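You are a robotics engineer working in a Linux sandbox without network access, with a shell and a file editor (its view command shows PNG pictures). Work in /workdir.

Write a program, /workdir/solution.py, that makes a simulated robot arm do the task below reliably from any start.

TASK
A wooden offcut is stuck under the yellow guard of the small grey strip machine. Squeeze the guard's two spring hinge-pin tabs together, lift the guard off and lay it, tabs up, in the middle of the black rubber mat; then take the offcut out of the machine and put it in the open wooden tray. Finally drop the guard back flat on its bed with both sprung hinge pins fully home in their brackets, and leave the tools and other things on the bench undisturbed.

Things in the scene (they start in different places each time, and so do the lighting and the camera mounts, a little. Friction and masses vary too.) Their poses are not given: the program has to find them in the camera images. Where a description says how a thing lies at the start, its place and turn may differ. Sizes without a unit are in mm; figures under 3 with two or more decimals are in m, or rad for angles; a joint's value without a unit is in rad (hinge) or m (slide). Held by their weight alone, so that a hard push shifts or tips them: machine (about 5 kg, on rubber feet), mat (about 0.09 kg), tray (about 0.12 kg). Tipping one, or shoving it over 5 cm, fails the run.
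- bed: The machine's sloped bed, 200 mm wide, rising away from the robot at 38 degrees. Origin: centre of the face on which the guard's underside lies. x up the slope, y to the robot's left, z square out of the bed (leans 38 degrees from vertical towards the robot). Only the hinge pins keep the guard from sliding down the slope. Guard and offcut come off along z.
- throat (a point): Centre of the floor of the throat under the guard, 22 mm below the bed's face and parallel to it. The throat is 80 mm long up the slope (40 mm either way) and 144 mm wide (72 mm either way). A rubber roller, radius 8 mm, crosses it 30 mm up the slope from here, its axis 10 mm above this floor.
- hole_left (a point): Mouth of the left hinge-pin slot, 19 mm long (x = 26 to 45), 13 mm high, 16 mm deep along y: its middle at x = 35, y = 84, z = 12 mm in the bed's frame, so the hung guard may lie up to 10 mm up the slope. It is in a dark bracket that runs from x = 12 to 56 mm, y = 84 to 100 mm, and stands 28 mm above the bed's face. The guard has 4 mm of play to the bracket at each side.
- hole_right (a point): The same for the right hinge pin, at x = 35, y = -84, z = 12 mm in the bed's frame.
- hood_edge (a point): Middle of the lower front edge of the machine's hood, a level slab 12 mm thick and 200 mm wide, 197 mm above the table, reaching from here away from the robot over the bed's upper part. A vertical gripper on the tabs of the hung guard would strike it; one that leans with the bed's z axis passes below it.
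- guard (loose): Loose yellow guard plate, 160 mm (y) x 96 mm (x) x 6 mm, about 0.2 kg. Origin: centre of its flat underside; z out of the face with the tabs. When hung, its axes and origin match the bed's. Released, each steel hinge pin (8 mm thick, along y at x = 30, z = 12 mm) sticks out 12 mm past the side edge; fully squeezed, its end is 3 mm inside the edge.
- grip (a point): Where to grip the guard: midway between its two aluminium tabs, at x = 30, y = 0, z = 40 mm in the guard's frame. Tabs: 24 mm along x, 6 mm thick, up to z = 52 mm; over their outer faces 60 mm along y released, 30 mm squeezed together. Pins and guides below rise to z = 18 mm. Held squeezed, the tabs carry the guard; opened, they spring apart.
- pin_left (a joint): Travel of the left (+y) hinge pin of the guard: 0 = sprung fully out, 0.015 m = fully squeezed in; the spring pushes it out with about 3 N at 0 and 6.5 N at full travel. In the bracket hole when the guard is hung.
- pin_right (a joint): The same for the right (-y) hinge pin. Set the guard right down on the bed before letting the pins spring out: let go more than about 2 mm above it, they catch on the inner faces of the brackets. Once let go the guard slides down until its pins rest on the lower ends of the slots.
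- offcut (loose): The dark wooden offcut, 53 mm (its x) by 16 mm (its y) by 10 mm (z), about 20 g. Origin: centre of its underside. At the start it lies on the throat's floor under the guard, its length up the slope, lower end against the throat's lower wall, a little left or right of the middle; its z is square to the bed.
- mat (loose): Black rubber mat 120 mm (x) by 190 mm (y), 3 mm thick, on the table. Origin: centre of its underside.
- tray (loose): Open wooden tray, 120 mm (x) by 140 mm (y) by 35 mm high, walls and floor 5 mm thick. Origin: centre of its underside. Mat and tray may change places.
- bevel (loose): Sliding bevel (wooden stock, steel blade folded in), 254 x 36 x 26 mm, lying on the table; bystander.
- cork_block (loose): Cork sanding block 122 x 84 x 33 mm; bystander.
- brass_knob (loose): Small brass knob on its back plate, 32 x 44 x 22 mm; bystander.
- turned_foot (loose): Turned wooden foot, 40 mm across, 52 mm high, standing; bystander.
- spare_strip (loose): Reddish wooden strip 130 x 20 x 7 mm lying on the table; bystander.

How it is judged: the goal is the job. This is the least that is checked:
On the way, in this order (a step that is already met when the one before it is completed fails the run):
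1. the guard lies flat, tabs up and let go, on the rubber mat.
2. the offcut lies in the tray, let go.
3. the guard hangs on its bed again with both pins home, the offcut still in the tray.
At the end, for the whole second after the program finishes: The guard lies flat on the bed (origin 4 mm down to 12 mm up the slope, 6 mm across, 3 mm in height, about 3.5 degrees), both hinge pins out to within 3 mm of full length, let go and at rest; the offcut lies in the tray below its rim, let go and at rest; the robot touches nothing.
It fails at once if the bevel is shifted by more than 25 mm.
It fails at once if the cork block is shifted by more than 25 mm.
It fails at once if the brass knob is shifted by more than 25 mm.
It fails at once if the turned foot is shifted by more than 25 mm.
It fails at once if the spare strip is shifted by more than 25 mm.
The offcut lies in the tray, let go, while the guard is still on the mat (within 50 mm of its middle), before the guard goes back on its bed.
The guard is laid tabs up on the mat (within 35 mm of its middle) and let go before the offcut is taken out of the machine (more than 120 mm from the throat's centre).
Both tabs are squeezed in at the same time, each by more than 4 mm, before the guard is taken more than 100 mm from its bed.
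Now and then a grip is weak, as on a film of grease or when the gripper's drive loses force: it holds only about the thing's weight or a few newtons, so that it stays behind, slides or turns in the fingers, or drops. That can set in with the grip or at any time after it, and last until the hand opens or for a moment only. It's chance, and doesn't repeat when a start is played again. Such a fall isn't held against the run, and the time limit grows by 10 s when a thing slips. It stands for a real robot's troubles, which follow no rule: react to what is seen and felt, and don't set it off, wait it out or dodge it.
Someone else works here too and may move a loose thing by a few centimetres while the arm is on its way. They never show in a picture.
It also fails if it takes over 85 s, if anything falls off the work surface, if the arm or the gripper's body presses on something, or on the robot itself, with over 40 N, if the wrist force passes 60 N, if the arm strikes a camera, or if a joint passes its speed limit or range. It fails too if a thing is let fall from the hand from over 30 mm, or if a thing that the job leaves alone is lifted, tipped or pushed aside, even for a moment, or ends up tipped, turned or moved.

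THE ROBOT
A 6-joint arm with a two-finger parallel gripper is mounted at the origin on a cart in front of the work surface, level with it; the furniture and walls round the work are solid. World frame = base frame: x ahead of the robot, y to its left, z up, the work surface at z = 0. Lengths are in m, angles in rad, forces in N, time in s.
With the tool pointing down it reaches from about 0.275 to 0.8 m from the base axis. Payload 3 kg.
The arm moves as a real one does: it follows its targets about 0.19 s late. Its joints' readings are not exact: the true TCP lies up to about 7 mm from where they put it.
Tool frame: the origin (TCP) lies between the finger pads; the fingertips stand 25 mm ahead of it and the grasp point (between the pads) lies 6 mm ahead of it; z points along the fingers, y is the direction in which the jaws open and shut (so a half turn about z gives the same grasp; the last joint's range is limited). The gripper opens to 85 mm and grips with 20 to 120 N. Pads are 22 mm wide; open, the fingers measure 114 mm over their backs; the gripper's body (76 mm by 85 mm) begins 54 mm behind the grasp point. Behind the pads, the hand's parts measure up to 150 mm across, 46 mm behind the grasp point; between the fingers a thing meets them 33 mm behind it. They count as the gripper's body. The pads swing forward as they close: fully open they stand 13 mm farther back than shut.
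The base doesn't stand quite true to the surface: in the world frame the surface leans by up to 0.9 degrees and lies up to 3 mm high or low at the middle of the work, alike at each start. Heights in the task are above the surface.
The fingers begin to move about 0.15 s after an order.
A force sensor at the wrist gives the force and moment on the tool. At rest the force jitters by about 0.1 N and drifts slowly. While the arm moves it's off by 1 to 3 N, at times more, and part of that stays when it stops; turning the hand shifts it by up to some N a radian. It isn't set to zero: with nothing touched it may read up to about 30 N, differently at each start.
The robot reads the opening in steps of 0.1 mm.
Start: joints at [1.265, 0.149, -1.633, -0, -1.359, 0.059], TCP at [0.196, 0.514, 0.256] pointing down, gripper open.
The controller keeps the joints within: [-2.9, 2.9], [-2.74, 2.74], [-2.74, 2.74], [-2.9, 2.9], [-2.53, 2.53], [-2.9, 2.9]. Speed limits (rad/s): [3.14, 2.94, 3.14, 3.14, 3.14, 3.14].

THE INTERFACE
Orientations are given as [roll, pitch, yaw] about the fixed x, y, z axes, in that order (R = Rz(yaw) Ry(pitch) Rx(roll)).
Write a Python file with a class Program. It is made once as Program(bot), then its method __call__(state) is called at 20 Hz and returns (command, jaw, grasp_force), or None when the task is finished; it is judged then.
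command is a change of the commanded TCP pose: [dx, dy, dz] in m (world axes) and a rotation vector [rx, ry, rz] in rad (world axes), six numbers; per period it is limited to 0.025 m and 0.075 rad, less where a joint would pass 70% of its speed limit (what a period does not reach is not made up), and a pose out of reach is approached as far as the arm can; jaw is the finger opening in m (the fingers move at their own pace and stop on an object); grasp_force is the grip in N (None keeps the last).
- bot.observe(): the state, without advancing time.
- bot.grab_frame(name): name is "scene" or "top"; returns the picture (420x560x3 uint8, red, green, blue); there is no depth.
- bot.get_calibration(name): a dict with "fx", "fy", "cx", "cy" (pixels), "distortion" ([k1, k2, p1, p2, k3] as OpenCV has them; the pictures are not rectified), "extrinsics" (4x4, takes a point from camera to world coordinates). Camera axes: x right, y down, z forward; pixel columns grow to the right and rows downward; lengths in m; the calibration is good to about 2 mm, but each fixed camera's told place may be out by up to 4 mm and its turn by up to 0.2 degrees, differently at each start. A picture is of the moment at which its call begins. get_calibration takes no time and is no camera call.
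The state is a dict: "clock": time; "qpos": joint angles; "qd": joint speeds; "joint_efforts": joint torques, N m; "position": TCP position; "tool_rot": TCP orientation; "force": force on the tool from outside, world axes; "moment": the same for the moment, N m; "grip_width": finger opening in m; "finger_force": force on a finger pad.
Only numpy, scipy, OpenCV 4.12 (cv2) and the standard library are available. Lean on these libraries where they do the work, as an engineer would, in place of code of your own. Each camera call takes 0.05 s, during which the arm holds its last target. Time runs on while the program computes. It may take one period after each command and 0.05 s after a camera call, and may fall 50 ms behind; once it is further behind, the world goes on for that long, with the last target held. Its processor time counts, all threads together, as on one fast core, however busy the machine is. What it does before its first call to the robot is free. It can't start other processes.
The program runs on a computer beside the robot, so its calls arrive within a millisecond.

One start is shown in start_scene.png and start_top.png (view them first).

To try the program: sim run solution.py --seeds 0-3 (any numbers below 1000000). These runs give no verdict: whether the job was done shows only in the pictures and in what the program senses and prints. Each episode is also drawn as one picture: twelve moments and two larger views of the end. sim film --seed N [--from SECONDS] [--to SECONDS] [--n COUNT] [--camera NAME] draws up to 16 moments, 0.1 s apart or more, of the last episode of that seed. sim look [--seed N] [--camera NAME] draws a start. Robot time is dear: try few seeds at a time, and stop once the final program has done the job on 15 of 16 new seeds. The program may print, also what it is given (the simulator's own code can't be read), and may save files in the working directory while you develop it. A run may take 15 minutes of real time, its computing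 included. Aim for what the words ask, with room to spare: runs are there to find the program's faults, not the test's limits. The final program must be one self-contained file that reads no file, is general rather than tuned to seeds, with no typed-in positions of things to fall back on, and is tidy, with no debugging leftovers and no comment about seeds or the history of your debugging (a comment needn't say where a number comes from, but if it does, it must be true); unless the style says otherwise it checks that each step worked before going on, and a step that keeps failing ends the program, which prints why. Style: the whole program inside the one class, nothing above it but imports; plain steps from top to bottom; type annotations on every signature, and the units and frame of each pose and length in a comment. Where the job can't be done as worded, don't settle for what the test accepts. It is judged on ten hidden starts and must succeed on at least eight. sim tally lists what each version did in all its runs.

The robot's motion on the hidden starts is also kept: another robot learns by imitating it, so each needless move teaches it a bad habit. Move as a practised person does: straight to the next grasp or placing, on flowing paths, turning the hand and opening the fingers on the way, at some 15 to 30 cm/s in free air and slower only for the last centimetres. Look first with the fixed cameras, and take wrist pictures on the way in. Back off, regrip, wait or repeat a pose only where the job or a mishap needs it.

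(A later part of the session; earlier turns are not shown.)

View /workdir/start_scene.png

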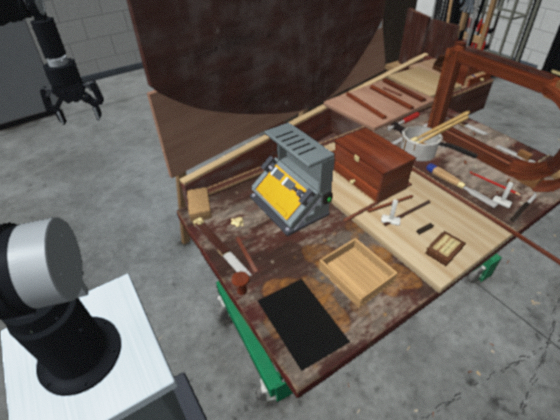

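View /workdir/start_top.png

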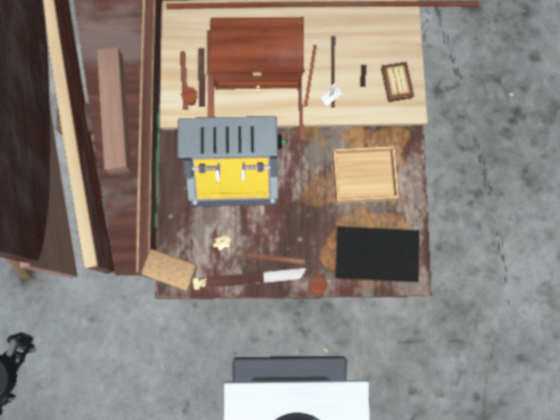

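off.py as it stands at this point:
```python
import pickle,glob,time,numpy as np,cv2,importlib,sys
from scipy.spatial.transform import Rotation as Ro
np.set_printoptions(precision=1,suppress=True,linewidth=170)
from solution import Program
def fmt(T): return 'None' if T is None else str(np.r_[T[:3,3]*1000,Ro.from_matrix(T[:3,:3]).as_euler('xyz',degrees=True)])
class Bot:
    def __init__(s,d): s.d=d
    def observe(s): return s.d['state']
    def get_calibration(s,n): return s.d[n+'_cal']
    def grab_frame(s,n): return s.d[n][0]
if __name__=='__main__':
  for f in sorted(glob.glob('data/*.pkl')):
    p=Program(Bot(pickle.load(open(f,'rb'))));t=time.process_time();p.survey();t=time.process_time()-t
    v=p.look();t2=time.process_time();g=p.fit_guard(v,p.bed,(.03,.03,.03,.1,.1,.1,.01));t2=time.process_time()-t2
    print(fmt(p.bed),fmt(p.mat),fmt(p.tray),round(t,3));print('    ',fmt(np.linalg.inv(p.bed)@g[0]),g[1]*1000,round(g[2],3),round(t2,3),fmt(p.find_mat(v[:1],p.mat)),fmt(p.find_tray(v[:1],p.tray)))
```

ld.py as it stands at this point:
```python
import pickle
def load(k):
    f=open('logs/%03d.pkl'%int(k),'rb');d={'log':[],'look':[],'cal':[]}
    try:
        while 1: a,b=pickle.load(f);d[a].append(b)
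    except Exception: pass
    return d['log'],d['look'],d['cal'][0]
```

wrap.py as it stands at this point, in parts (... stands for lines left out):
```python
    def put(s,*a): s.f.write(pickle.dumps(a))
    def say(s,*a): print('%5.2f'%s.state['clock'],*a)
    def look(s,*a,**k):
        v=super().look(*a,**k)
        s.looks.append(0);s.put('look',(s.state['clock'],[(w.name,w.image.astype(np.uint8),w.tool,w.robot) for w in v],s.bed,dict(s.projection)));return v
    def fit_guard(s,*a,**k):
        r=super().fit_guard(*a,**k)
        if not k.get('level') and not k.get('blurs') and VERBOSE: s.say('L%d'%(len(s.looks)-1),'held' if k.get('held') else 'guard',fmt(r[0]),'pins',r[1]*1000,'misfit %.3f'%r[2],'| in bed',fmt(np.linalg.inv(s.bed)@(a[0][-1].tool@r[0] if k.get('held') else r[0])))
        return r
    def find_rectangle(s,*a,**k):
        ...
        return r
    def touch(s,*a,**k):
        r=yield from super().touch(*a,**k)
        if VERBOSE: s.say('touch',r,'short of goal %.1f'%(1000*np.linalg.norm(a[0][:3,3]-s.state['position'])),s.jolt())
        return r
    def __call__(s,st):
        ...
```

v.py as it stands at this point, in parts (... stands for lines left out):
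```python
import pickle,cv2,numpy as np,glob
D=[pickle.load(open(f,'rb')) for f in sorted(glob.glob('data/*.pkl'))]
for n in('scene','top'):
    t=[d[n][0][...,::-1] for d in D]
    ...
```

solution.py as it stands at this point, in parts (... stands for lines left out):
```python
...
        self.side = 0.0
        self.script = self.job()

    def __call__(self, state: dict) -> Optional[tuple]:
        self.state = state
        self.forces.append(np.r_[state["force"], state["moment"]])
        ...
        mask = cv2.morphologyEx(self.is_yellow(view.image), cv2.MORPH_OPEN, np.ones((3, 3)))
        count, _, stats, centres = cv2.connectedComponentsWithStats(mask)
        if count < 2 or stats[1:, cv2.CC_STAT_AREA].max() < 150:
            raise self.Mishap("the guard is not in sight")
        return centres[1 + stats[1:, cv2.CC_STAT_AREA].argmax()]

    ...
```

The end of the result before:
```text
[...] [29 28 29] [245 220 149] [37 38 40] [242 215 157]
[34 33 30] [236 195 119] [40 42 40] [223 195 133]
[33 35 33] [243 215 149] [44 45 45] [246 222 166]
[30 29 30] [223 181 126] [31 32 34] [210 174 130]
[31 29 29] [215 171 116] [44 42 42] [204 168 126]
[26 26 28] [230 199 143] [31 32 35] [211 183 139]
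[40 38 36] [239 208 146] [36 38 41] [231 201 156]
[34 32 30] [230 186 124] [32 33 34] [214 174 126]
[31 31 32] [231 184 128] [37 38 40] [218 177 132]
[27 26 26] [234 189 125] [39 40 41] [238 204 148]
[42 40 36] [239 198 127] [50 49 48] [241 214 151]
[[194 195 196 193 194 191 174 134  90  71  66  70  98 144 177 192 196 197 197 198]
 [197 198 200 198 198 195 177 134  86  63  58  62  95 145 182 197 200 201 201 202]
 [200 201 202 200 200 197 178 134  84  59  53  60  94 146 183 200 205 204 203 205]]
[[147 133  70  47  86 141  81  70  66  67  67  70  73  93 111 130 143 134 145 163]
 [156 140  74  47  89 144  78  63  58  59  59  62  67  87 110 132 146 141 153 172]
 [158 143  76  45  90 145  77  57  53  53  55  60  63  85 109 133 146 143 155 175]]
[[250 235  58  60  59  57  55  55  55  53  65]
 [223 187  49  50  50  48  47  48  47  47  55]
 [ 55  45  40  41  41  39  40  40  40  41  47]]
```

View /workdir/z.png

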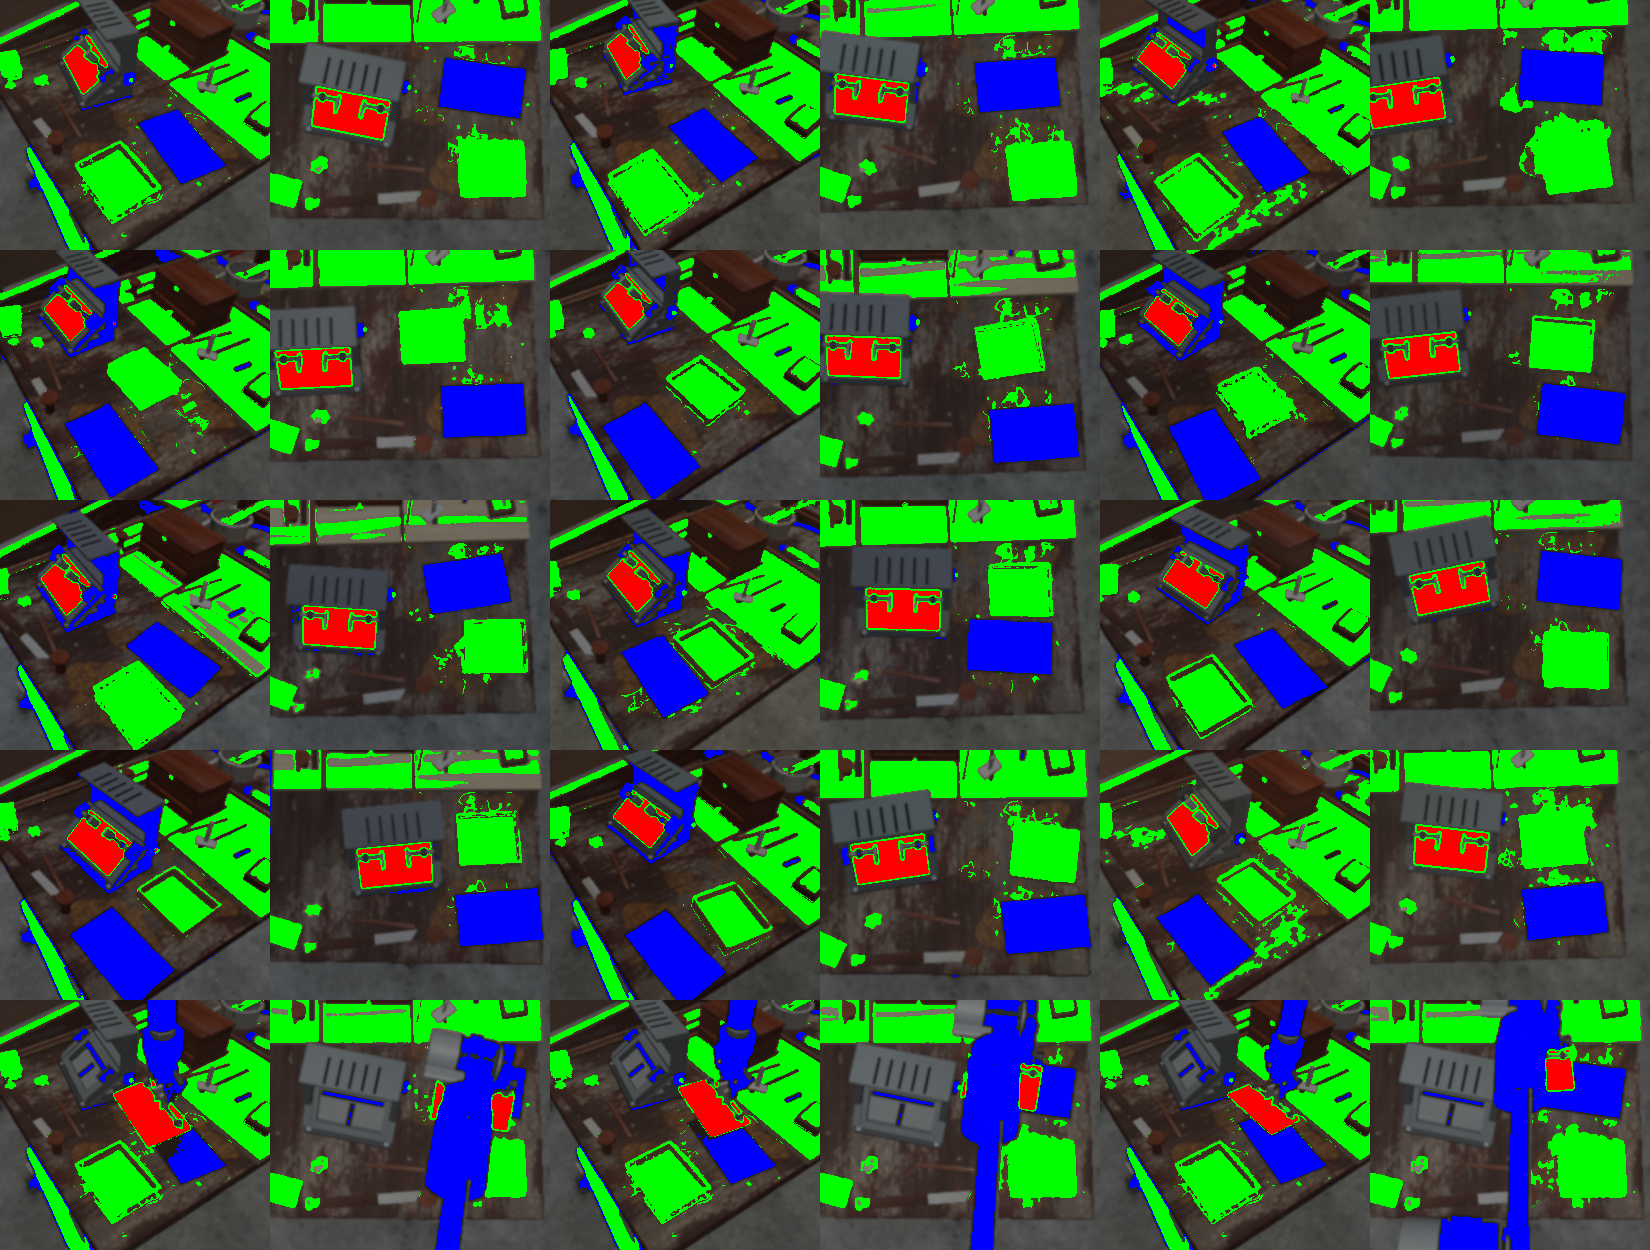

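```bash
cd /workdir; cat > solution.py <<'E'
import itertools
from collections import deque
from typing import Any, Iterator, NamedTuple, Optional, Sequence

import cv2
import numpy as np
from scipy.optimize import approx_fprime
from scipy.spatial.transform import Rotation


class Program:
    """Lays the machine's guard on the mat, puts the offcut in the tray and hangs the guard again.

    Lengths are in m, angles in rad and forces in N, except that boxes() takes its limits in mm.
    A pose is a 4x4 matrix in the world frame unless its comment names another frame.
    The bed, guard, mat and offcut frames are those of the task; the tray's is at its rim.
    Whatever takes robot time is a generator that yields one command per period.
    """

    PERIOD = 0.05                              # s
    FAST, NEAR, CREEP = 0.26, 0.12, 0.012      # m/s: free air, last centimetres, feeling for contact
    TURN_RATE = 1.0                            # rad/s
    TRIES = 4                                  # per step of the job
    SLOPE = np.radians(38)                     # of the bed
    BED_HEIGHT = 0.064                         # m, bed origin above the table
    LIFT = 0.07                                # m along a thing's z: clears brackets, tray and tools
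    GRIP_HEIGHT = 0.049                        # m, TCP in the guard's z: fingertips clear the pins
    HANG_SHIFT = 0.005                         # m up the bed's x: pins in the middle of their slots
    GRIP_FORCE = 20.0                          # N; light, so the pads slide before a press gets hard
    OPENINGS = {"guard": (0.022, 0.066), "offcut": (0.006, 0.022)}  # m, while the thing is held
    DOWN = np.diag([1.0, -1.0, -1.0, 1.0])     # tool pose in a thing's frame, fingers along its -z
    # Per joint: axis index, sense, and the offset (m, in the turned link's frame) to the next one.
    LINKS = ((2, 1, (0, 0.018, 0.283)), (1, 1, (0, 0, 0.3768)), (1, -1, (0, 0, 0.5043)),
             (2, 1, (0, -0.0504, 0)), (1, -1, (0, 0, 0.2936)), (2, 1, (0, 0, 0)))

    class Mishap(Exception):
        """A check failed; the message says which."""

    class View(NamedTuple):
        camera: str
        image: np.ndarray   # undistorted, RGB
        tool: np.ndarray    # tool pose when the picture was taken
        robot: np.ndarray   # 1 where the robot may hide the scene

    def __init__(self, bot: Any) -> None:
        cv2.setNumThreads(1)
        self.bot = bot
        self.state = bot.observe()
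        self.projection, self.undistortion = {}, {}  # per camera; 3x4, world (m) to pixels
        for camera in ("scene", "top"):
            cal = bot.get_calibration(camera)
            lens = np.array([[cal["fx"], 0, cal["cx"]], [0, cal["fy"], cal["cy"]], [0, 0, 1]])
            self.projection[camera] = lens @ np.linalg.inv(cal["extrinsics"])[:3]
            self.undistortion[camera] = cv2.initUndistortRectifyMap(
                lens, np.asarray(cal["distortion"]), None, lens, (560, 420), cv2.CV_16SC2)

        # The planned tool pose (lead) runs along straight legs; the mean of its trail is sent.
        self.lead = self.sent = self.tool()
        self.trail = deque([self.lead] * 6, maxlen=6)
        self.sent_joints = np.array(self.state["qpos"])
        self.sent_at = np.inf                # s, clock at the last command
        self.jaw = 0.085                     # m
        self.forces = deque(maxlen=10)       # recent wrist forces, world axes

        self.views, self.first_views, self.hood_picture = [], [], None
        self.bed = self.guard = self.mat = self.tray = None  # poses as the cameras see them
        self.holding = None                  # "guard", "offcut" or None
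        self.in_hand = np.eye(4)             # pose of the held guard in the tool frame
        self.side_error = 0.0                # m along the jaws, between the cameras and the arm
        self.script = self.job()

    def __call__(self, state: dict) -> Optional[tuple]:
        self.state = state
        self.forces.append(np.array(state["force"]))
        return next(self.script, None)

    # ------------------------------------------------------------------ the job

    def job(self) -> Iterator[tuple]:
        try:
            self.survey()
        except self.Mishap as mishap:
            print(f"Stopping: {mishap}.")
            return
        for step in (self.guard_to_mat, self.offcut_to_tray, self.guard_to_bed):
            for attempt in range(1, self.TRIES + 1):
                try:
                    yield from step()
                    break
                except self.Mishap as mishap:
                    print(f"{step.__name__}, try {attempt}: {mishap}.")
                    yield from self.back_off()
            else:
                print(f"Stopping: {step.__name__} failed {self.TRIES} times.")
                return
        print("Done: the offcut is in the tray and the guard hangs with both pins home.")

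    def survey(self) -> None:
        """Find the bed (by its hung guard), the mat and the tray; make both cameras agree."""
        self.first_views = views = self.look()
        top = views[1]
        place = self.on_plane(top.camera, self.yellow_centre(top), self.BED_HEIGHT)
        on_table = (0.1, 0.1, 1e-5, 1e-4, 1e-4, 1, 1e-5)
        self.bed = self.fit_guard([top], self.pose(place, (0, -self.SLOPE, 0)), on_table)[0]
        fits = [self.fit_guard([view], self.bed, on_table, blurs=(2, 1)) for view in views]
        if max(misfit for *_, misfit in fits) > 0.1:
            raise self.Mishap("the guard is not seen hanging on the machine")
        self.bed = self.guard = self.between(fits[0][0], fits[1][0], 0.6)
        for view, (seen, *_) in zip(views, fits):
            self.projection[view.camera] = self.projection[view.camera] @ self.pose((seen - self.bed)[:3, 3])
        self.hood_picture = self.hood_patch(top, 0.0)
        self.mat, self.tray = self.find_mat([top]), self.find_tray([top])

    def guard_to_mat(self) -> Iterator[tuple]:
        if self.holding is None:
            yield from self.pick_guard()
        yield from self.lay_guard()
        yield from self.travel(self.over_offcut(self.throat(), 0.09))
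        self.mat = self.find_mat(self.look())
        self.guard = self.see_guard(self.guard)
        on_mat = self.difference(self.mat, self.guard)
        if np.linalg.norm(on_mat[:2]) > 0.025 or np.linalg.norm(on_mat[3:5]) > 0.1:
            raise self.Mishap("the guard does not lie flat in the middle of the mat")

    def offcut_to_tray(self) -> Iterator[tuple]:
        if self.holding is None:
            yield from self.pick_offcut()
        yield from self.lay_offcut()
        yield from self.travel(self.over_guard(self.LIFT))
        self.tray = self.find_tray(self.look())
        if self.find_offcut(self.tray @ self.pose((0, 0, -0.030)), (0.045, 0.055)) is None:
            raise self.Mishap("the offcut is not seen in the tray")

    def guard_to_bed(self) -> Iterator[tuple]:
        if self.holding == "guard" and not self.guard_held_true():
            yield from self.lay_guard()
        if self.holding is None:
            yield from self.pick_guard()
        yield from self.hang_guard()
        yield from self.settle(0.01)
        self.guard = self.see_guard(self.bed)
        _, pins, _ = self.fit_guard(self.look(), self.guard, (0.003,) * 3 + (0.03,) * 3 + (0.01,), blurs=(2, 1))
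        x, y, z, *turn = self.difference(np.eye(4), np.linalg.inv(self.bed) @ self.guard)
        if pins.max() > 0.004:
            raise self.Mishap("a hinge pin is not home")
        if not -0.004 < x < 0.012 or abs(y) > 0.006 or abs(z) > 0.0035 or np.linalg.norm(turn) > 0.06:
            raise self.Mishap("the guard does not lie flat on its bed")
        yield from self.settle(0.002)

    def back_off(self) -> Iterator[tuple]:
        """After a mishap: stop, draw back along the fingers if low down, and forget a loose guard."""
        self.halt()
        self.forces.clear()
        if not self.still_held():
            self.holding, self.jaw = None, max(self.jaw, 0.04)
        rise = np.clip(0.15 - self.lead[2, 3], 0, 0.09) / max(0.5, -self.lead[2, 2])
        try:
            yield from self.go(self.lead @ self.pose((0, 0, -rise)), self.NEAR, limit=30)
            yield from self.settle(0.01)
        except self.Mishap:
            self.halt()
            if not self.still_held():
                self.holding = None

    # ---------------------------------------------------------------- the guard

    def pick_guard(self) -> Iterator[tuple]:
        self.jaw = 0.085
        yield from self.relocate_guard()
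        yield from self.travel(self.over_guard(self.LIFT))
        self.follow_machine()
        self.guard = self.see_guard(self.guard)
        yield from self.go(self.over_guard(0.03), 0.15)
        planned, self.guard = self.guard, self.see_guard(self.guard)
        if np.linalg.norm((self.guard - planned)[:3, 3]) > 0.006:
            yield from self.go(self.over_guard(0.035), self.NEAR)
        yield from self.go(self.over_guard(0.008), self.NEAR)
        yield from self.go(self.over_guard(0), 0.05)
        yield from self.settle(0.004)
        yield from self.squeeze_tabs()
        self.holding = "guard"
        self.in_hand = np.linalg.inv(self.over_guard(0.002)) @ self.guard
        self.see_held_guard()
        self.side_error = float(np.clip(self.in_hand[1, 3], -0.01, 0.01))
        yield from self.go(self.lead @ self.pose((0, 0, -0.03)), self.NEAR, limit=25)
        yield from self.go(self.lead @ self.pose((0, 0, 0.035 - self.LIFT)), self.FAST)

    def squeeze_tabs(self) -> Iterator[tuple]:
        """Close on the tabs, drawing back as the pads swing forward and giving way sideways."""
        free = self.forces[-1]
        self.jaw = 0.015
        yield from self.go(self.lead @ self.pose((0, 0, -0.005)), 0.025, limit=np.inf)
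        for _ in range(30):
            push = self.lead[:3, 1] @ (self.forces[-1] - free)
            if abs(push) > 6:
                self.lead = self.lead @ self.pose((0, np.clip(push * 5e-5, -0.0008, 0.0008), 0))
            elif self.state["grip_width"] < 0.032:
                break
            yield self.command()
        self.forces.clear()
        if not 0.025 < self.state["grip_width"] < 0.032:
            yield from self.open_hand(0.085)
            raise self.Mishap("the tabs were not squeezed together")

    def lay_guard(self) -> Iterator[tuple]:
        yield from self.travel(self.carrying(self.mat, 0.09))
        self.see_held_guard()
        self.mat = self.find_mat(self.look())
        yield from self.go(self.carrying(self.mat, 0.045), 0.15)
        self.see_held_guard()
        planned, self.mat = self.mat, self.find_mat(self.look())
        if np.linalg.norm((self.mat - planned)[:3, 3]) > 0.01:
            yield from self.go(self.carrying(self.mat, 0.045), self.NEAR)
        yield from self.go(self.carrying(self.mat, 0.010), self.NEAR)
        yield from self.touch(self.carrying(self.mat, -0.012))
        self.see_held_guard()
        self.guard = self.tool() @ self.in_hand
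        if self.guard[2, 3] > 0.018:
            raise self.Mishap("the guard stopped short of the mat")
        yield from self.release_tabs()

    def hang_guard(self) -> Iterator[tuple]:
        def over_bed(height: float) -> np.ndarray:
            """Tool pose with the guard at this height (m) along the bed's z."""
            return self.carrying(self.bed @ self.pose((self.HANG_SHIFT, 0, 0)), height)

        yield from self.travel(over_bed(self.LIFT))
        yield from self.go(over_bed(0.048), self.NEAR)
        yield from self.go(over_bed(0.036), 0.04)
        self.follow_machine()
        self.see_held_guard()
        if not self.guard_held_true():
            raise self.Mishap("the guard has slipped in the fingers")
        yield from self.go(over_bed(0.032), 0.04, limit=7)
        yield from self.go(over_bed(0.005), 0.07, limit=7)
        yield from self.touch(over_bed(-0.008))
        self.see_held_guard()
        self.guard = self.tool() @ self.in_hand
        x, y, z = np.linalg.solve(self.bed, self.guard[:, 3])[:3]
        if not 0 < x < 0.011 or abs(y) > 0.006 or z > 0.005:
            raise self.Mishap("the guard is not seated between the brackets")
        yield from self.release_tabs()

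    def release_tabs(self) -> Iterator[tuple]:
        """Ease the grip, press the guard flat with the sliding pads, then let the pins spring out."""
        self.holding, self.jaw = None, 0.037
        try:
            yield from self.go(self.lead @ self.pose((0, 0, 0.005)), 0.016, limit=20)
        except self.Mishap:
            self.halt()
        yield from self.open_hand(0.08)
        yield from self.go(self.lead @ self.pose((0, 0, -0.03)), 0.15)
        yield from self.go(self.lead @ self.pose((0, 0, -0.06)), self.FAST)

    def over_guard(self, height: float) -> np.ndarray:
        """Tool pose at this height (m, along the guard's z) above the grip on its tabs."""
        return self.guard @ self.pose((0.030, self.side_error, self.GRIP_HEIGHT + height)) @ self.DOWN

    def carrying(self, support: np.ndarray, height: float) -> np.ndarray:
        """Tool pose that holds the guard at this height (m) along the z of a support's pose."""
        return support @ self.pose((0, 0, height)) @ np.linalg.inv(self.in_hand)

    def guard_held_true(self) -> bool:
        """Are the pins fully in and the guard square enough in the hand to pass under the hood?"""
        x, _, z, *turn = self.difference(self.DOWN, np.linalg.inv(self.in_hand))
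        return (self.state["grip_width"] < 0.033 and np.linalg.norm(turn) < 0.11
                and abs(x - 0.030) < 0.011 and z < self.GRIP_HEIGHT + 0.016)

    # --------------------------------------------------------------- the offcut

    def pick_offcut(self) -> Iterator[tuple]:
        self.jaw = 0.042
        offcut = yield from self.locate_offcut()
        if np.linalg.norm((self.over_offcut(offcut, 0.09) - self.lead)[:3, 3]) > 0.06:
            yield from self.travel(self.over_offcut(offcut, 0.09))
        yield from self.go(self.over_offcut(offcut, 0.045), 0.15)
        seen = self.find_offcut(offcut, (0.05, 0.05), turns=np.arange(-30, 31, 6))
        if seen is not None and abs(np.linalg.solve(offcut, seen[:, 3])[1]) > 0.005:
            offcut = seen
            yield from self.go(self.over_offcut(offcut, 0.035), self.NEAR)
        yield from self.go(self.over_offcut(offcut, 0.022), self.NEAR)
        yield from self.go(self.over_offcut(offcut, 0.010), 0.06)
        yield from self.touch(self.over_offcut(offcut, -0.012), rebound=0.003)
        self.jaw = 0.0
        for _ in range(20):
            if self.state["grip_width"] < 0.003 or (self.state["finger_force"] > 10 and self.state["grip_width"] < 0.022):
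                break
            yield self.command()
        self.holding = "offcut"
        self.forces.clear()
        rise = offcut[:3, 2]
        yield from self.go(self.pose(0.025 * rise) @ self.lead, self.NEAR, limit=25)
        yield from self.go(self.pose(0.055 * rise) @ self.lead, self.FAST)

    def lay_offcut(self) -> Iterator[tuple]:
        def over_tray(height: float) -> np.ndarray:
            """Tool pose with the fingertips at this height (m) above the tray's floor."""
            return self.tray @ self.pose((0, 0, height - 0.005)) @ self.DOWN

        yield from self.travel(over_tray(0.085))
        self.tray = self.find_tray(self.look())
        yield from self.go(over_tray(0.05), 0.15)
        planned, self.tray = self.tray, self.find_tray(self.look())
        if np.linalg.norm((self.tray - planned)[:3, 3]) > 0.01:
            yield from self.go(over_tray(0.05), self.NEAR)
        yield from self.go(over_tray(0.014), self.NEAR)
        yield from self.touch(over_tray(-0.008), rebound=0.001)
        yield from self.open_hand(0.04)
        yield from self.go(over_tray(0.075), self.FAST)
        self.jaw = 0.085

    def throat(self) -> np.ndarray:
        """Pose of an offcut on the throat's floor, midway across and against the lower wall."""
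        return self.bed @ self.pose((-0.0135, 0, -0.022))

    def over_offcut(self, offcut: np.ndarray, height: float) -> np.ndarray:
        """Tool pose with the fingertips at this height (m) along the z of the offcut's pose.

        On the slope the hand stands a little more upright than the bed's z axis,
        which keeps the wrist away from its singular, stretched-out posture.
        """
        upright = -0.27 * self.difference(np.eye(4), self.pose(turn=np.cross((0, 0, 1), offcut[:3, 2])))[3:]
        tips = self.shifted(offcut @ self.pose((0.002, self.side_error, height)), np.r_[0, 0, 0, upright])
        return tips @ self.DOWN @ self.pose((0, 0, -0.025))

    # ------------------------------------------------------------------- motion

    def travel(self, goal: np.ndarray) -> Iterator[tuple]:
        """Go to a tool pose at full speed, round the machine's front corner if that is in the way."""
        machine = self.machine()
        start, end = (np.linalg.solve(machine, pose[:, 3])[:3] for pose in (self.lead, goal))  # machine frame
        inner, outer = sorted((start, end), key=lambda point: abs(point[1]))
        if abs(inner[1]) < 0.17 < abs(outer[1]) and outer[0] > -0.06:
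            corner = np.array([-0.075, np.sign(outer[1]) * 0.21, (start[2] + end[2]) / 2])
            before, after = np.linalg.norm(corner - start), np.linalg.norm(end - corner)
            via = self.between(self.lead, goal, before / (before + after))
            via[:3, 3] = self.apply(machine, corner)
            yield from self.go(via, self.FAST)
        yield from self.go(goal, self.FAST)

    def go(self, goal: np.ndarray, speed: float, limit: float = 12) -> Iterator[tuple]:
        """Lead straight to a tool pose at speed (m/s); the arm follows and flows into the next leg.

        Raises a mishap on a sudden force above limit (N) or on losing the held thing.
        """
        start, step = self.lead, self.difference(self.lead, goal)
        duration = max(np.linalg.norm(step[:3]) / speed, np.linalg.norm(step[3:]) / self.TURN_RATE)
        for share in np.linspace(0, 1, round(duration / self.PERIOD) + 1)[1:]:
            if not self.still_held():
                raise self.Mishap(f"the {self.holding} is not in the fingers")
            if np.linalg.norm(self.jolt()) > limit:
                raise self.Mishap("the hand met something on its way")
            self.lead = self.shifted(start, share * step)
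            if self.bot.observe()["clock"] - self.sent_at > 1.5 * self.PERIOD:
                self.sent_at = np.inf  # make up a period that was spent on pictures
                self.trail.append(self.lead)
            else:
                yield self.command()
        self.lead = goal

    def touch(self, goal: np.ndarray, rebound: float = 0.0) -> Iterator[tuple]:
        """Creep towards a tool pose until contact, then stop rebound (m) short of the contact."""
        way = goal[:3, 3] - self.lead[:3, 3]
        way /= np.linalg.norm(way)
        for command in itertools.chain(self.go(goal, self.CREEP, limit=np.inf), self.settle(0.001)):
            yield command
            if -way @ self.jolt() > 3:
                self.halt(-rebound * way)
                for _ in range(3):
                    yield self.command()
                self.forces.clear()
                return

    def open_hand(self, opening: float) -> Iterator[tuple]:
        """Open the jaws to opening (m) and wait until they are nearly there."""
        self.holding, self.jaw = None, opening
        for _ in range(20):
            if self.state["grip_width"] > opening - 0.018:
                break
            yield self.command()
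        self.forces.clear()

    def settle(self, tolerance: float) -> Iterator[tuple]:
        """Let the TCP come within tolerance (m) of the lead."""
        for _ in range(16):
            if np.linalg.norm(self.state["position"] - self.lead[:3, 3]) < tolerance:
                return
            yield self.command()

    def halt(self, offset: Sequence[float] = (0, 0, 0)) -> None:
        """Make the tool's present pose, plus an offset (m, world), the target."""
        self.lead = self.pose(offset) @ self.tool()
        self.trail.extend([self.lead] * self.trail.maxlen)

    def jolt(self) -> np.ndarray:
        """Change of the wrist force over the last third of a second (N, world axes)."""
        if len(self.forces) < 2:
            return np.zeros(3)
        return self.forces[-1] - np.median(list(self.forces)[:-1][:5], axis=0)

    def still_held(self) -> bool:
        narrowest, widest = self.OPENINGS.get(self.holding, (-np.inf, np.inf))
        return narrowest < self.state["grip_width"] < widest

    def command(self) -> tuple:
        """One period's step to the smoothed lead, kept within the tool and joint speed limits."""
        self.trail.append(self.lead)
        trail = np.array(self.trail)
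        target = self.pose(trail[:, :3, 3].mean(axis=0), Rotation.from_matrix(trail[:, :3, :3]).mean().as_rotvec())
        step = self.difference(self.sent, target)
        frames = self.link_frames(self.sent_joints)
        axes = np.array([sense * frame[:3, axis] for frame, (axis, sense, _) in zip(frames, self.LINKS)])
        pivots = np.vstack([np.zeros(3), frames[:-1, :3, 3]])
        to_joints = np.linalg.pinv(np.hstack([np.cross(axes, frames[-1, :3, 3] - pivots), axes]).T)
        step /= max(1, np.linalg.norm(step[:3]) / 0.024, np.linalg.norm(step[3:]) / 0.072,
                    np.abs(to_joints @ step).max() / 0.09)
        self.sent = self.shifted(self.sent, step)
        self.sent_joints += to_joints @ self.difference(frames[-1] @ self.pose(turn=(0, 0, np.pi)), self.sent)
        self.sent_at, self.views = self.bot.observe()["clock"], []
        return step, self.jaw, self.GRIP_FORCE

    # ----------------------------------------------------------------- pictures

    def look(self) -> list:
        """The scene and top views, taken at most once between two commands."""
        if not self.views:
            for camera, maps in self.undistortion.items():
                self.state = self.bot.observe()
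                image = cv2.remap(self.bot.grab_frame(camera), *maps, cv2.INTER_LINEAR)
                self.views.append(self.View(camera, image.astype(np.float32), self.tool(), self.robot_mask(camera, image)))
        return self.views

    def lookouts(self) -> Iterator[np.ndarray]:
        """Tool poses that between them leave the whole bench in view."""
        yield self.mat @ self.pose((0, 0, 0.2)) @ self.DOWN
        yield self.bed @ self.pose((0.03, 0, 0.2)) @ self.DOWN

    def robot_mask(self, camera: str, image: np.ndarray) -> np.ndarray:
        """Pixels covered by the arm's outline, or dark ones within the hand's."""
        frames, half = self.link_frames(self.state["qpos"]), 500 * self.state["grip_width"]  # half opening, mm
        hand = self.boxes((-19, 19, -half - 24, half + 24, -15, 32), (-28, 28, -82, 82, -85, -15),
                          (-48, 48, -52, 52, -160, -45))
        arm = np.vstack([self.apply(self.tool(), self.boxes((-40, 40, -40, 40, -300, -120))),
                         self.apply(frames[3], self.boxes((-55, 55, -55, 140, -70, 55))),
                         self.apply(frames[2], self.boxes((-58, 58, -58, 58, -560, -60)))])
        dark = cv2.dilate((image[..., 0] < 110).astype(np.uint8), np.ones((5, 5)))
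        return self.outline(camera, arm) | (self.outline(camera, self.apply(self.tool(), hand)) & dark)

    def visible(self, view: View) -> np.ndarray:
        """1 where neither the robot nor the machine's hood or brackets can be in the way."""
        hidden = view.robot
        if self.bed is not None:
            hood = self.apply(self.machine(), self.boxes((11, 98, -103, 103, 130, 147)))
            brackets = self.apply(self.bed, self.boxes((10, 58, 83, 101, 0, 30), (10, 58, -101, -83, 0, 30)))
            hidden = hidden | self.outline(view.camera, np.vstack([hood, brackets]))
        return (1 - hidden).astype(np.float32)

    def outline(self, camera: str, boxes: np.ndarray) -> np.ndarray:
        """Mask of the pixels that boxes (corners in m, world) cover."""
        mask = np.zeros((420, 560), np.uint8)
        for corners in self.project(camera, boxes):
            cv2.fillConvexPoly(mask, cv2.convexHull(np.round(corners).astype(np.int32)), 1)
        return mask

    def rectify(self, camera: str, image: np.ndarray, plane: np.ndarray, half: Sequence[float], cell: float) -> np.ndarray:
        """The picture as it falls on the xy plane of a pose: +-half (m; x, y) in cells (m); columns are x."""
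        columns, rows = np.round(np.array(half) / cell).astype(int)
        grid = np.array([[cell, 0, -columns * cell], [0, cell, -rows * cell], [0, 0, 0], [0, 0, 1]])
        return cv2.warpPerspective(image, self.projection[camera] @ plane @ grid, (2 * columns + 1, 2 * rows + 1),
                                   flags=cv2.INTER_LINEAR | cv2.WARP_INVERSE_MAP)

    # ------------------------------------------------------- finding the machine

    def machine(self) -> np.ndarray:
        """The machine's frame: at the bed's origin, but level."""
        return self.bed @ self.pose(turn=(0, self.SLOPE, 0))

    def hood(self) -> np.ndarray:
        """Pose of the middle of the hood's slotted top."""
        return self.machine() @ self.pose((0.055, 0, 0.209 - self.BED_HEIGHT))

    def hood_patch(self, view: View, margin: float) -> np.ndarray:
        """Picture of the hood's top and a margin (m) round it, in cells of 2 mm."""
        return self.rectify(view.camera, view.image[..., 2], self.hood(), (0.036 + margin, 0.096 + margin), 0.002)

    def follow_machine(self) -> None:
        """Update the bed's pose if the hood is in plain view and has shifted since the survey."""
        patch = self.hood_patch(self.look()[1], 0.05)
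        corner = cv2.minMaxLoc(cv2.matchTemplate(patch, self.hood_picture, cv2.TM_CCOEFF_NORMED))[3]
        try:
            match, warp = cv2.findTransformECC(self.hood_picture, patch, np.float32(np.c_[np.eye(2), corner]),
                                               cv2.MOTION_EUCLIDEAN)
        except cv2.error:
            return
        shift = 0.002 * (warp @ (18, 48, 1) - (43, 73))  # of the patches' centres; m, hood frame
        turn = np.arctan2(warp[1, 0], warp[0, 0])
        if match > 0.9 and (np.linalg.norm(shift) > 0.001 or abs(turn) > 0.01):
            self.bed = self.hood() @ self.pose((*shift, 0), (0, 0, turn)) @ np.linalg.inv(self.hood()) @ self.bed

    # --------------------------------------------------------- finding the guard

    def relocate_guard(self) -> Iterator[tuple]:
        """Search the bench for the guard if a mishap has left its place unknown."""
        yield from ()

    def see_guard(self, expected: np.ndarray) -> np.ndarray:
        """Pose of the loose guard, which should lie within a few centimetres of the expected pose."""
        pose, _, misfit = self.fit_guard(self.look(), expected, (0.05, 0.05, 0.01, 0.1, 0.1, 0.5, 0.003))
        if misfit > 0.06:
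            raise self.Mishap("the guard is not where it should be")
        return self.squared(pose)

    def squared(self, guard: np.ndarray) -> np.ndarray:
        """The guard's pose, made exactly parallel to the table or the bed if it nearly is."""
        for normal in (np.array([0, 0, 1.0]), self.bed[:3, 2]):
            if guard[:3, 2] @ normal > np.cos(0.06):
                return self.shifted(guard, np.r_[0, 0, 0, np.cross(guard[:3, 2], normal)])
        return guard

    def see_held_guard(self) -> None:
        """Update the guard's pose in the hand; between flat pads it can only slide and pitch."""
        pins = np.clip((0.060 - self.state["grip_width"]) / 2, 0, 0.015)
        pose, _, misfit = self.fit_guard(self.look(), self.in_hand, (0.01, 0.003, 0.01, 1e-3, 0.3, 1e-3, 1e-5), True, pins)
        if misfit > 0.15:
            raise self.Mishap("the guard is not seen in the hand")
        if np.linalg.norm(self.difference(self.DOWN, pose)[3:]) < 0.06:
            pose[:3, :3] = self.DOWN[:3, :3]
        self.in_hand = pose

    @staticmethod
    def is_yellow(image: np.ndarray) -> np.ndarray:
        red, green, blue = cv2.split(image)
        return ((green - blue > 0.52 * (green + 10)) & (green > 0.72 * red)).astype(np.uint8)

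    def yellow_centre(self, view: View) -> np.ndarray:
        """Pixel at the centre of the largest yellow patch."""
        mask = cv2.morphologyEx(self.is_yellow(view.image), cv2.MORPH_OPEN, np.ones((3, 3)))
        count, _, stats, centres = cv2.connectedComponentsWithStats(mask)
        if count < 2 or stats[1:, cv2.CC_STAT_AREA].max() < 150:
            raise self.Mishap("the guard is not in sight")
        return centres[1 + stats[1:, cv2.CC_STAT_AREA].argmax()]

    def yellow_share(self, image: np.ndarray) -> np.ndarray:
        """How much of each pixel the guard's paint covers, 0 to 1, whatever lies behind it."""
        mask, chroma = self.is_yellow(image), image[..., 1] - image[..., 2]
        low, high = cv2.erode(chroma, np.ones((5, 5))), cv2.dilate(chroma, np.ones((5, 5)))
        rim = cv2.morphologyEx(mask, cv2.MORPH_GRADIENT, np.ones((3, 3))) & (high - low > 35)
        return np.where(rim, (chroma - low) / (high - low + 1), mask).astype(np.float32)

    def fit_guard(self, views: list, guess: np.ndarray, spread: Sequence[float], held: bool = False,
                  pins: float = 0.0, blurs: Sequence[int] = (6, 3, 1)) -> tuple:
        """Fit a drawing of the guard to the yellow in the views, from coarse blurs (pixels) to fine.

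        guess is a pose in the world frame, or in the tool frame if held. spread is how far the
        guard may be from it: shift (m) and turn (rad) in that frame's axes, and pin travel (m).
        Returns the pose in the same frame, both pins' travel (m) and the misfit (0 is perfect).
        """
        unit = np.array([0.001] * 3 + [0.015] * 3 + [0.001] * 2)
        prior = 3 * (unit / np.r_[spread, spread[-1]]) ** 2
        plate_and_guides = self.boxes((-47.7, 47.7, -79.7, 79.7, 5, 6), (21.5, 38.5, 57, 69, 6, 18),
                                      (21.5, 38.5, -69, -57, 6, 18))  # guard frame
        tab_and_pin = self.boxes((18, 42, 24, 30, 10, 52), (26.3, 33.7, 30, 92, 8.3, 15.7))
        crops = []
        for view in views:
            frame = view.tool if held else np.eye(4)
            pixels = self.project(view.camera, self.apply(frame @ guess, plate_and_guides[0]))
            low = np.clip(pixels.min(axis=0) - 4 * blurs[0], 0, (550, 410)).astype(int)
            high = np.clip(pixels.max(axis=0) + 4 * blurs[0], low + 10, (560, 420)).astype(int)
            window = np.s_[low[1]:high[1], low[0]:high[0]]
            crops.append((view.camera, frame, low, self.yellow_share(view.image[window]), self.visible(view)[window]))

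        def residual(x: np.ndarray, blur: int) -> np.ndarray:
            left, right = (tab_and_pin - (0, travel, 0) for travel in pins + (x * unit)[6:])
            parts = self.apply(self.shifted(guess, (x * unit)[:6]), np.vstack([plate_and_guides, left, right * (1, -1, 1)]))
            errors = []
            for camera, frame, low, yellow, visible in crops:
                canvas = np.zeros((4 * yellow.shape[0], 4 * yellow.shape[1]), np.uint8)
                pixels = (self.project(camera, self.apply(frame, parts)) - low) * 4 + 1.5
                for i, corners in enumerate(np.round(16 * pixels).astype(np.int32)):
                    cv2.fillConvexPoly(canvas, cv2.convexHull(corners), 255 * (i == 0), cv2.LINE_8, 4)
                drawn = cv2.resize(canvas, yellow.shape[::-1], interpolation=cv2.INTER_AREA) / np.float32(255)
                error = (cv2.GaussianBlur(drawn, (0, 0), 0.7) - yellow) * visible
                errors.append(blur * cv2.GaussianBlur(error, (0, 0), blur)[::blur, ::blur].ravel())
            return np.concatenate(errors)

        x = np.zeros(8)
        for blur in blurs:
            for _ in range(5):
                jacobian = approx_fprime(x, residual, max(1, blur / 2), blur)
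                error = residual(x, blur)
                weighted = jacobian.T / (1 + (error / (0.4 * blur)) ** 2)
                step = np.linalg.solve(weighted @ jacobian + np.diag(prior), weighted @ error + prior * x)
                x -= step
                if np.abs(step).max() < 0.7 * blur:
                    break
        area = sum((yellow * visible).sum() for *_, yellow, visible in crops)
        misfit = ((residual(x, 1) ** 2).sum() + 5) / (area + 5)
        return self.shifted(guess, (x * unit)[:6]), pins + (x * unit)[6:], float(misfit)

    # ------------------------------------------ finding the mat, tray and offcut

    def find_mat(self, views: list) -> np.ndarray:
        evidence = {}
        for view in views:
            red, green, _ = cv2.split(cv2.blur(view.image, (3, 3)))
            black = (red < 72) & (np.abs(red - green - 2) < 10)
            guard = cv2.dilate(self.is_yellow(view.image), np.ones((7, 7)))
            evidence[view.camera] = np.float32(2 * black - 1) * self.visible(view) * (1 - guard)
        return self.track("mat", evidence, (0.120, 0.190), 0.003, self.mat)

    def find_tray(self, views: list) -> np.ndarray:
        evidence = {}
        for view in views:
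            red, green, blue = cv2.split(view.image)
            pale_wood = np.float32((green > 135) & (red - blue > 45) & (green - blue < 0.48 * green))
            filled = cv2.morphologyEx(pale_wood, cv2.MORPH_CLOSE, np.ones((11, 11)))
            evidence[view.camera] = (2 * filled - 1) * self.visible(view)
        return self.track("tray", evidence, (0.120, 0.140), 0.035, self.tray)

    def track(self, name: str, evidence: dict, size: tuple, height: float, last: Optional[np.ndarray]) -> np.ndarray:
        """Pose of a level rectangle (size and height in m): anywhere at first, later near the last pose."""
        if last is None:
            plane = self.pose((0.5, 0, height))
            pose, score = self.find_rectangle(evidence, size, plane, (0.28, 0.38), np.arange(-90, 90, 5), 0.003)
            if score < 0.7:
                raise self.Mishap(f"the {name} is not in sight")
            return pose
        pose, score = self.find_rectangle(evidence, size, last, (0.06, 0.06), np.arange(-20, 21, 5), 0.002)
        return pose if score > 0.3 and np.linalg.norm((pose - last)[:3, 3]) > 0.008 else last

    def locate_offcut(self) -> Iterator[tuple]:
        """Return the offcut's pose: in the throat or, if it has fallen, anywhere within reach."""
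        for lookout in (None, *self.lookouts()):
            if lookout is not None:
                yield from self.travel(lookout)
                yield from self.settle(0.02)
            offcut = self.find_offcut(self.throat(), (0.03, 0.07))
            if offcut is None:
                offcut = self.find_offcut(self.pose((0.5, 0, 0.002)), (0.22, 0.35))
            if offcut is not None:
                return offcut
        raise self.Mishap("the offcut is not in sight")

    def find_offcut(self, floor: np.ndarray, reach: tuple, turns: np.ndarray = np.arange(-90, 90, 6)) -> Optional[np.ndarray]:
        """Pose of the offcut on the xy plane of a floor's pose, within reach (m; x, y) of its origin."""
        roller = self.apply(self.bed, self.boxes((20, 42, -74, 74, -22, -2)))
        evidence = {}
        for view, first in zip(self.look(), self.first_views):
            red, _, blue = cv2.split(cv2.blur(view.image, (3, 3)))
            change = np.abs(cv2.blur(view.image - first.image, (3, 3))).sum(axis=2)
            dark_wood = (red < 115) & (red - blue > 5) & (change > 24)
            evidence[view.camera] = dark_wood * self.visible(view) * (1 - self.outline(view.camera, roller))
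        top = self.pose((0, 0, 0.009))
        pose, score = self.find_rectangle(evidence, (0.053, 0.016), floor @ top, reach, turns, 0.002)
        return pose @ np.linalg.inv(top) if score > 0.35 else None

    def find_rectangle(self, evidence: dict, size: tuple, plane: np.ndarray, reach: tuple,
                       turns: np.ndarray, cell: float) -> tuple:
        """Best place on a plane for a rectangle with evidence inside it and none just outside.

        size, reach and cell are in m along the plane's x and y, turns in degrees about its z.
        Returns the rectangle's pose and its score, about 1 for each camera that sees all of it.
        """
        half = np.array(reach) + np.hypot(*size) / 2 + 5 * cell
        flat = sum(self.rectify(camera, image, plane, half, cell) for camera, image in evidence.items())
        centre = (np.array(flat.shape[::-1]) - 1) / 2
        columns, rows = np.round(centre - np.array(reach) / cell).astype(int)
        found = []
        for turn in turns:
            kernel = np.zeros((2 * min(rows, columns) + 1,) * 2, np.float32)
            for grow, weight in ((8, -1), (0, 1)):
                corners = cv2.boxPoints(((len(kernel) // 2,) * 2, tuple(np.array(size) / cell - 1 + grow), float(turn)))
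                cv2.fillConvexPoly(kernel, np.round(16 * corners).astype(np.int32), weight, cv2.LINE_8, 4)
            scores = cv2.matchTemplate(flat, kernel, cv2.TM_CCORR) / (kernel > 0).sum()
            _, score, _, corner = cv2.minMaxLoc(scores)
            found.append((score, turn, (np.array(corner) + len(kernel) // 2 - centre) * cell))
        score, turn, place = max(found, key=lambda result: result[0])
        return plane @ self.pose((*place, 0), (0, 0, np.radians(turn))), score

    # ----------------------------------------------------------------- geometry

    def tool(self) -> np.ndarray:
        """The tool's pose as the arm reads it."""
        return self.pose(self.state["position"], Rotation.from_euler("xyz", self.state["tool_rot"]).as_rotvec())

    def link_frames(self, joints: np.ndarray) -> np.ndarray:
        """Poses of the far ends of the six links."""
        links = [self.pose(turn=np.eye(3)[axis] * sense * angle) @ self.pose(offset)
                 for (axis, sense, offset), angle in zip(self.LINKS, joints)]
        return np.array(list(itertools.accumulate(links, np.matmul)))

    def project(self, camera: str, points: np.ndarray) -> np.ndarray:
        """Pixels of points (m, world)."""
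        rays = self.apply(self.projection[camera], points)
        return rays[..., :2] / np.maximum(rays[..., 2:], 0.05)

    def on_plane(self, camera: str, pixel: np.ndarray, height: float) -> np.ndarray:
        """The point (m, world) that a pixel shows at a height (m)."""
        x, y, w = np.linalg.solve((self.projection[camera] @ self.pose((0, 0, height)))[:, [0, 1, 3]], (*pixel, 1))
        return np.array([x / w, y / w, height])

    @staticmethod
    def pose(place: Sequence[float] = (0, 0, 0), turn: Sequence[float] = (0, 0, 0)) -> np.ndarray:
        """Pose from a place (m) and a rotation vector (rad)."""
        pose = np.eye(4)
        pose[:3, :3], pose[:3, 3] = cv2.Rodrigues(np.array(turn, float))[0], place
        return pose

    @staticmethod
    def difference(start: np.ndarray, end: np.ndarray) -> np.ndarray:
        """Shift (m) and rotation vector (rad) from one pose to another, in their frame's axes."""
        return np.r_[end[:3, 3] - start[:3, 3], Rotation.from_matrix(end[:3, :3] @ start[:3, :3].T).as_rotvec()]

    def shifted(self, pose: np.ndarray, step: np.ndarray) -> np.ndarray:
        """A pose moved by a difference()."""
        result = self.pose(turn=step[3:]) @ pose
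        result[:3, 3] = pose[:3, 3] + step[:3]
        return result

    def between(self, start: np.ndarray, end: np.ndarray, share: float) -> np.ndarray:
        return self.shifted(start, share * self.difference(start, end))

    @staticmethod
    def apply(transform: np.ndarray, points: np.ndarray) -> np.ndarray:
        return points @ transform[:3, :3].T + transform[:3, 3]

    @staticmethod
    def boxes(*limits: Sequence[float]) -> np.ndarray:
        """Corners (m) of boxes given as (x0, x1, y0, y1, z0, z1) in mm."""
        return np.array([list(itertools.product(box[:2], box[2:4], box[4:])) for box in limits]) / 1000
E
python3 - <<'E'
s=open('wrap.py').read()
s=s.replace("        v=super().look(*a,**k)\n","        if s.views: return s.views\n        v=super().look(*a,**k)\n").replace("w.name","w.camera")
a=s.index("        if not k.get('level')");b=s.index("        return r",a)
s=s[:a]+"""        held=len(a)>3 and a[3]
        if VERBOSE and s.state['clock']>.5 and k.get('blurs')!=(6,): s.say('L%d'%(len(s.looks)-1),'held' if held else 'guard',fmt(r[0]),'pins',r[1]*1000,'mis %.3f'%r[2],'| bed',fmt(np.linalg.inv(s.bed)@(a[0][-1].tool@r[0] if held else r[0])))
"""+s[b:]
s=s.replace("""s.say('touch',r,'short of goal %.1f'%(1000*np.linalg.norm(a[0][:3,3]-s.state['position'])),s.jolt())""","""s.say('touch','short of goal %.1f'%(1000*np.linalg.norm(a[0][:3,3]-s.state['position'])))""")
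s=s.replace("    def __call__","""    def follow_machine(s):
        b=s.bed;super().follow_machine()
        if b is not s.bed: s.say('MACHINE MOVED',fmt(np.linalg.inv(b)@s.bed))
    def __call__""")
open('wrap.py','w').write(s)
E
cat > off2.py <<'E'
from off import *
from ld import load
def T(f,*a):
    t=time.process_time();r=f(*a);return r,int(1000*(time.process_time()-t))
for f in sorted(glob.glob('data/*.pkl')):
    p=Program(Bot(pickle.load(open(f,'rb'))));_,t=T(p.survey);v=p.look()
    e=[];o=p.find_rectangle
    def fr(*a):
        r=o(*a);e.append('%s %.2f'%(fmt(np.linalg.inv(a[2])@r[0]),r[1]));return r
    p.find_rectangle=fr
    print(fmt(p.bed),fmt(p.mat),fmt(p.tray),t,T(p.find_mat,v[:1])[1],T(p.find_tray,v[:1])[1],T(p.follow_machine)[1]);print('      ',e)
p=Program(Bot(pickle.load(open('data/000.pkl','rb'))));p.survey();o=p.find_rectangle
log,L,cal=load(2)
for l in L[5:]:
    st=min((x[0] for x in log),key=lambda s:abs(s['clock']-l[0]));p.state=st
    p.views=[p.View(n,im.astype(np.float32),t,p.robot_mask(n,im)) for n,im,t,m in l[1]];e=[];p.find_rectangle=fr
    b=p.bed;p.follow_machine();print(fmt(np.linalg.inv(b)@p.bed))
    p.find_mat(p.views);print(T(p.find_offcut,p.throat(),(.03,.07))[1],T(p.find_offcut,p.pose((.5,0,.002)),(.22,.35))[1],e)
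E
python3 off2.py
```

```text
[560.3 117.7  64.   -0.  -38.  -11.2] [ 632. -177.    3.    0.    0.  -10.] [ 443. -189.   35.    0.    0.    0.] 334 43 36 5
       ['[-4. -4.  0.  0.  0. -0.] 1.07', '[ 0. -4.  0.  0.  0.  0.] 1.13']
[579.7 168.3  64.   -0.  -38.   -9.5] [ 614. -162.    3.    0.    0.    5.] [ 410. -201.   35.    0.    0.    0.] 242 33 29 3
       ['[-2.  0.  0.  0.  0.  0.] 1.07', '[2. 0. 0. 0. 0. 5.] 1.09']
[554.1 189.1  64.   -0.  -38.    7.7] [ 617. -156.    3.    0.    0.   -5.] [ 422. -177.   35.    0.    0.    5.] 266 31 26 4
       ['[-0.  0.  0.  0.  0.  0.] 1.08', '[0. 0. 0. 0. 0. 0.] 1.12']
[533.4 184.5  64.   -0.  -38.    1.9] [ 440. -189.    3.    0.    0.    0.] [605. -75.  35.   0.   0.   0.] 254 30 25 4
       ['[0. 2. 0. 0. 0. 0.] 1.10', '[2. 2. 0. 0. 0. 5.] 1.16']
[586.3 171.5  64.   -0.  -38.   -4.1] [ 413. -195.    3.    0.    0.    0.] [ 599. -147.   35.    0.    0.    5.] 249 35 29 3
       ['[ 2. -2.  0.  0.  0.  5.] 1.11', '[2. 0. 0. 0. 0. 5.] 1.16']
[553.4 164.6  64.   -0.  -38.    7.7] [ 440. -192.    3.    0.    0.   -5.] [ 593. -147.   35.    0.    0.   -5.] 262 31 25 3
       ['[-2. -4.  0.  0.  0.  0.] 1.14', '[-2. -2.  0.  0.  0.  0.] 1.18']
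[525.3 126.4  64.   -0.  -38.   -4.9] [ 632. -165.    3.    0.    0.   10.] [ 479. -219.   35.    0.    0.    0.] 261 31 25 3
       ['[ 0. -2.  0.  0.  0.  0.] 1.11', '[ 2. -2.  0.  0.  0.  0.] 1.21']
[567.2  85.3  64.   -0.  -38.   -2.8] [ 488. -153.    3.    0.    0.   -5.] [ 611. -177.   35.    0.    0.    0.] 252 30 30 4
       ['[-2.  0.  0.  0.  0.  0.] 1.11', '[ 0. -2.  0.  0.  0.  0.] 1.08']
[589.8  78.2  64.    0.  -38.   11.3] [ 617. -213.    3.    0.    0.   -5.] [ 434. -195.   35.    0.    0.   -5.] 252 29 27 4
       ['[-2. -4.  0.  0.  0.  0.] 1.08', '[-2.  0.  0.  0.  0.  0.] 1.19']
[545.6  24.2  64.    0.  -38.    6.4] [ 440. -210.    3.    0.    0.    5.] [ 614. -186.   35.    0.    0.    5.] 374 44 35 5
       ['[ 0. -4.  0.  0.  0.  0.] 1.13', '[ 0. -2.  0.  0.  0.  0.] 1.19']
[572.4 128.4  64.   -0.  -38.    9.5] [ 440. -216.    3.    0.    0.    5.] [ 599. -210.   35.    0.    0.   -5.] 365 44 36 4
       ['[2. 2. 0. 0. 0. 0.] 1.11', '[-2. -2.  0.  0.  0.  0.] 1.17']
[581.8  81.   64.   -0.  -38.   -8.1] [ 443. -171.    3.    0.    0.    5.] [ 602. -147.   35.    0.    0.    5.] 299 29 23 3
       ['[-4. -4.  0.  0.  0.  0.] 1.09', '[ 0. -2.  0.  0.  0.  0.] 1.04']
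[ 0. -0.  0. -0.  0. -0.]
31 80 ['[ 0. -2.  0.  0.  0. -0.] 0.51', '[ 0. -2.  0. -0.  0. -0.] 1.19', '[ 78. 152.   0.   0.   0.  18.] 0.70']
[ 0. -0.  0. -0.  0. -0.]
29 79 ['[ 0. -2.  0.  0.  0. -0.] 1.05', '[ 0.  0.  0. -0.  0. -6.] 1.23', '[ 78. 152.   0.   0.   0.  18.] 0.71']
[ 0. -0.  0. -0.  0. -0.]
29 80 ['[-2. -2.  0.  0.  0. -0.] 1.44', '[-2.  0.  0. -0.  0. -6.] 1.22', '[ 78. 152.   0.   0.   0.  18.] 0.71']
[ 0. -0.  0. -0.  0. -0.]
32 78 ['[-2. -2.  0.  0.  0. -0.] 1.42', '[-2.  0.  0. -0.  0. -6.] 1.22', '[ 78. 152.   0.   0.   0.  18.] 0.70']
[ 0. -0.  0. -0.  0. -0.]
29 78 ['[-2. -2.  0.  0.  0. -0.] 1.47', '[  8. -38.   0.   0.   0.  24.] 0.39', '[-54.   6.   0.   0.   0. -90.] 0.59']
[ 0. -0.  0. -0.  0. -0.]
30 80 ['[-2. -2.  0.  0.  0. -0.] 1.47', '[  6. -24.   0.   0.   0. -18.] 0.37', '[-52.  10.   0.   0.   0.  84.] 1.10']
```

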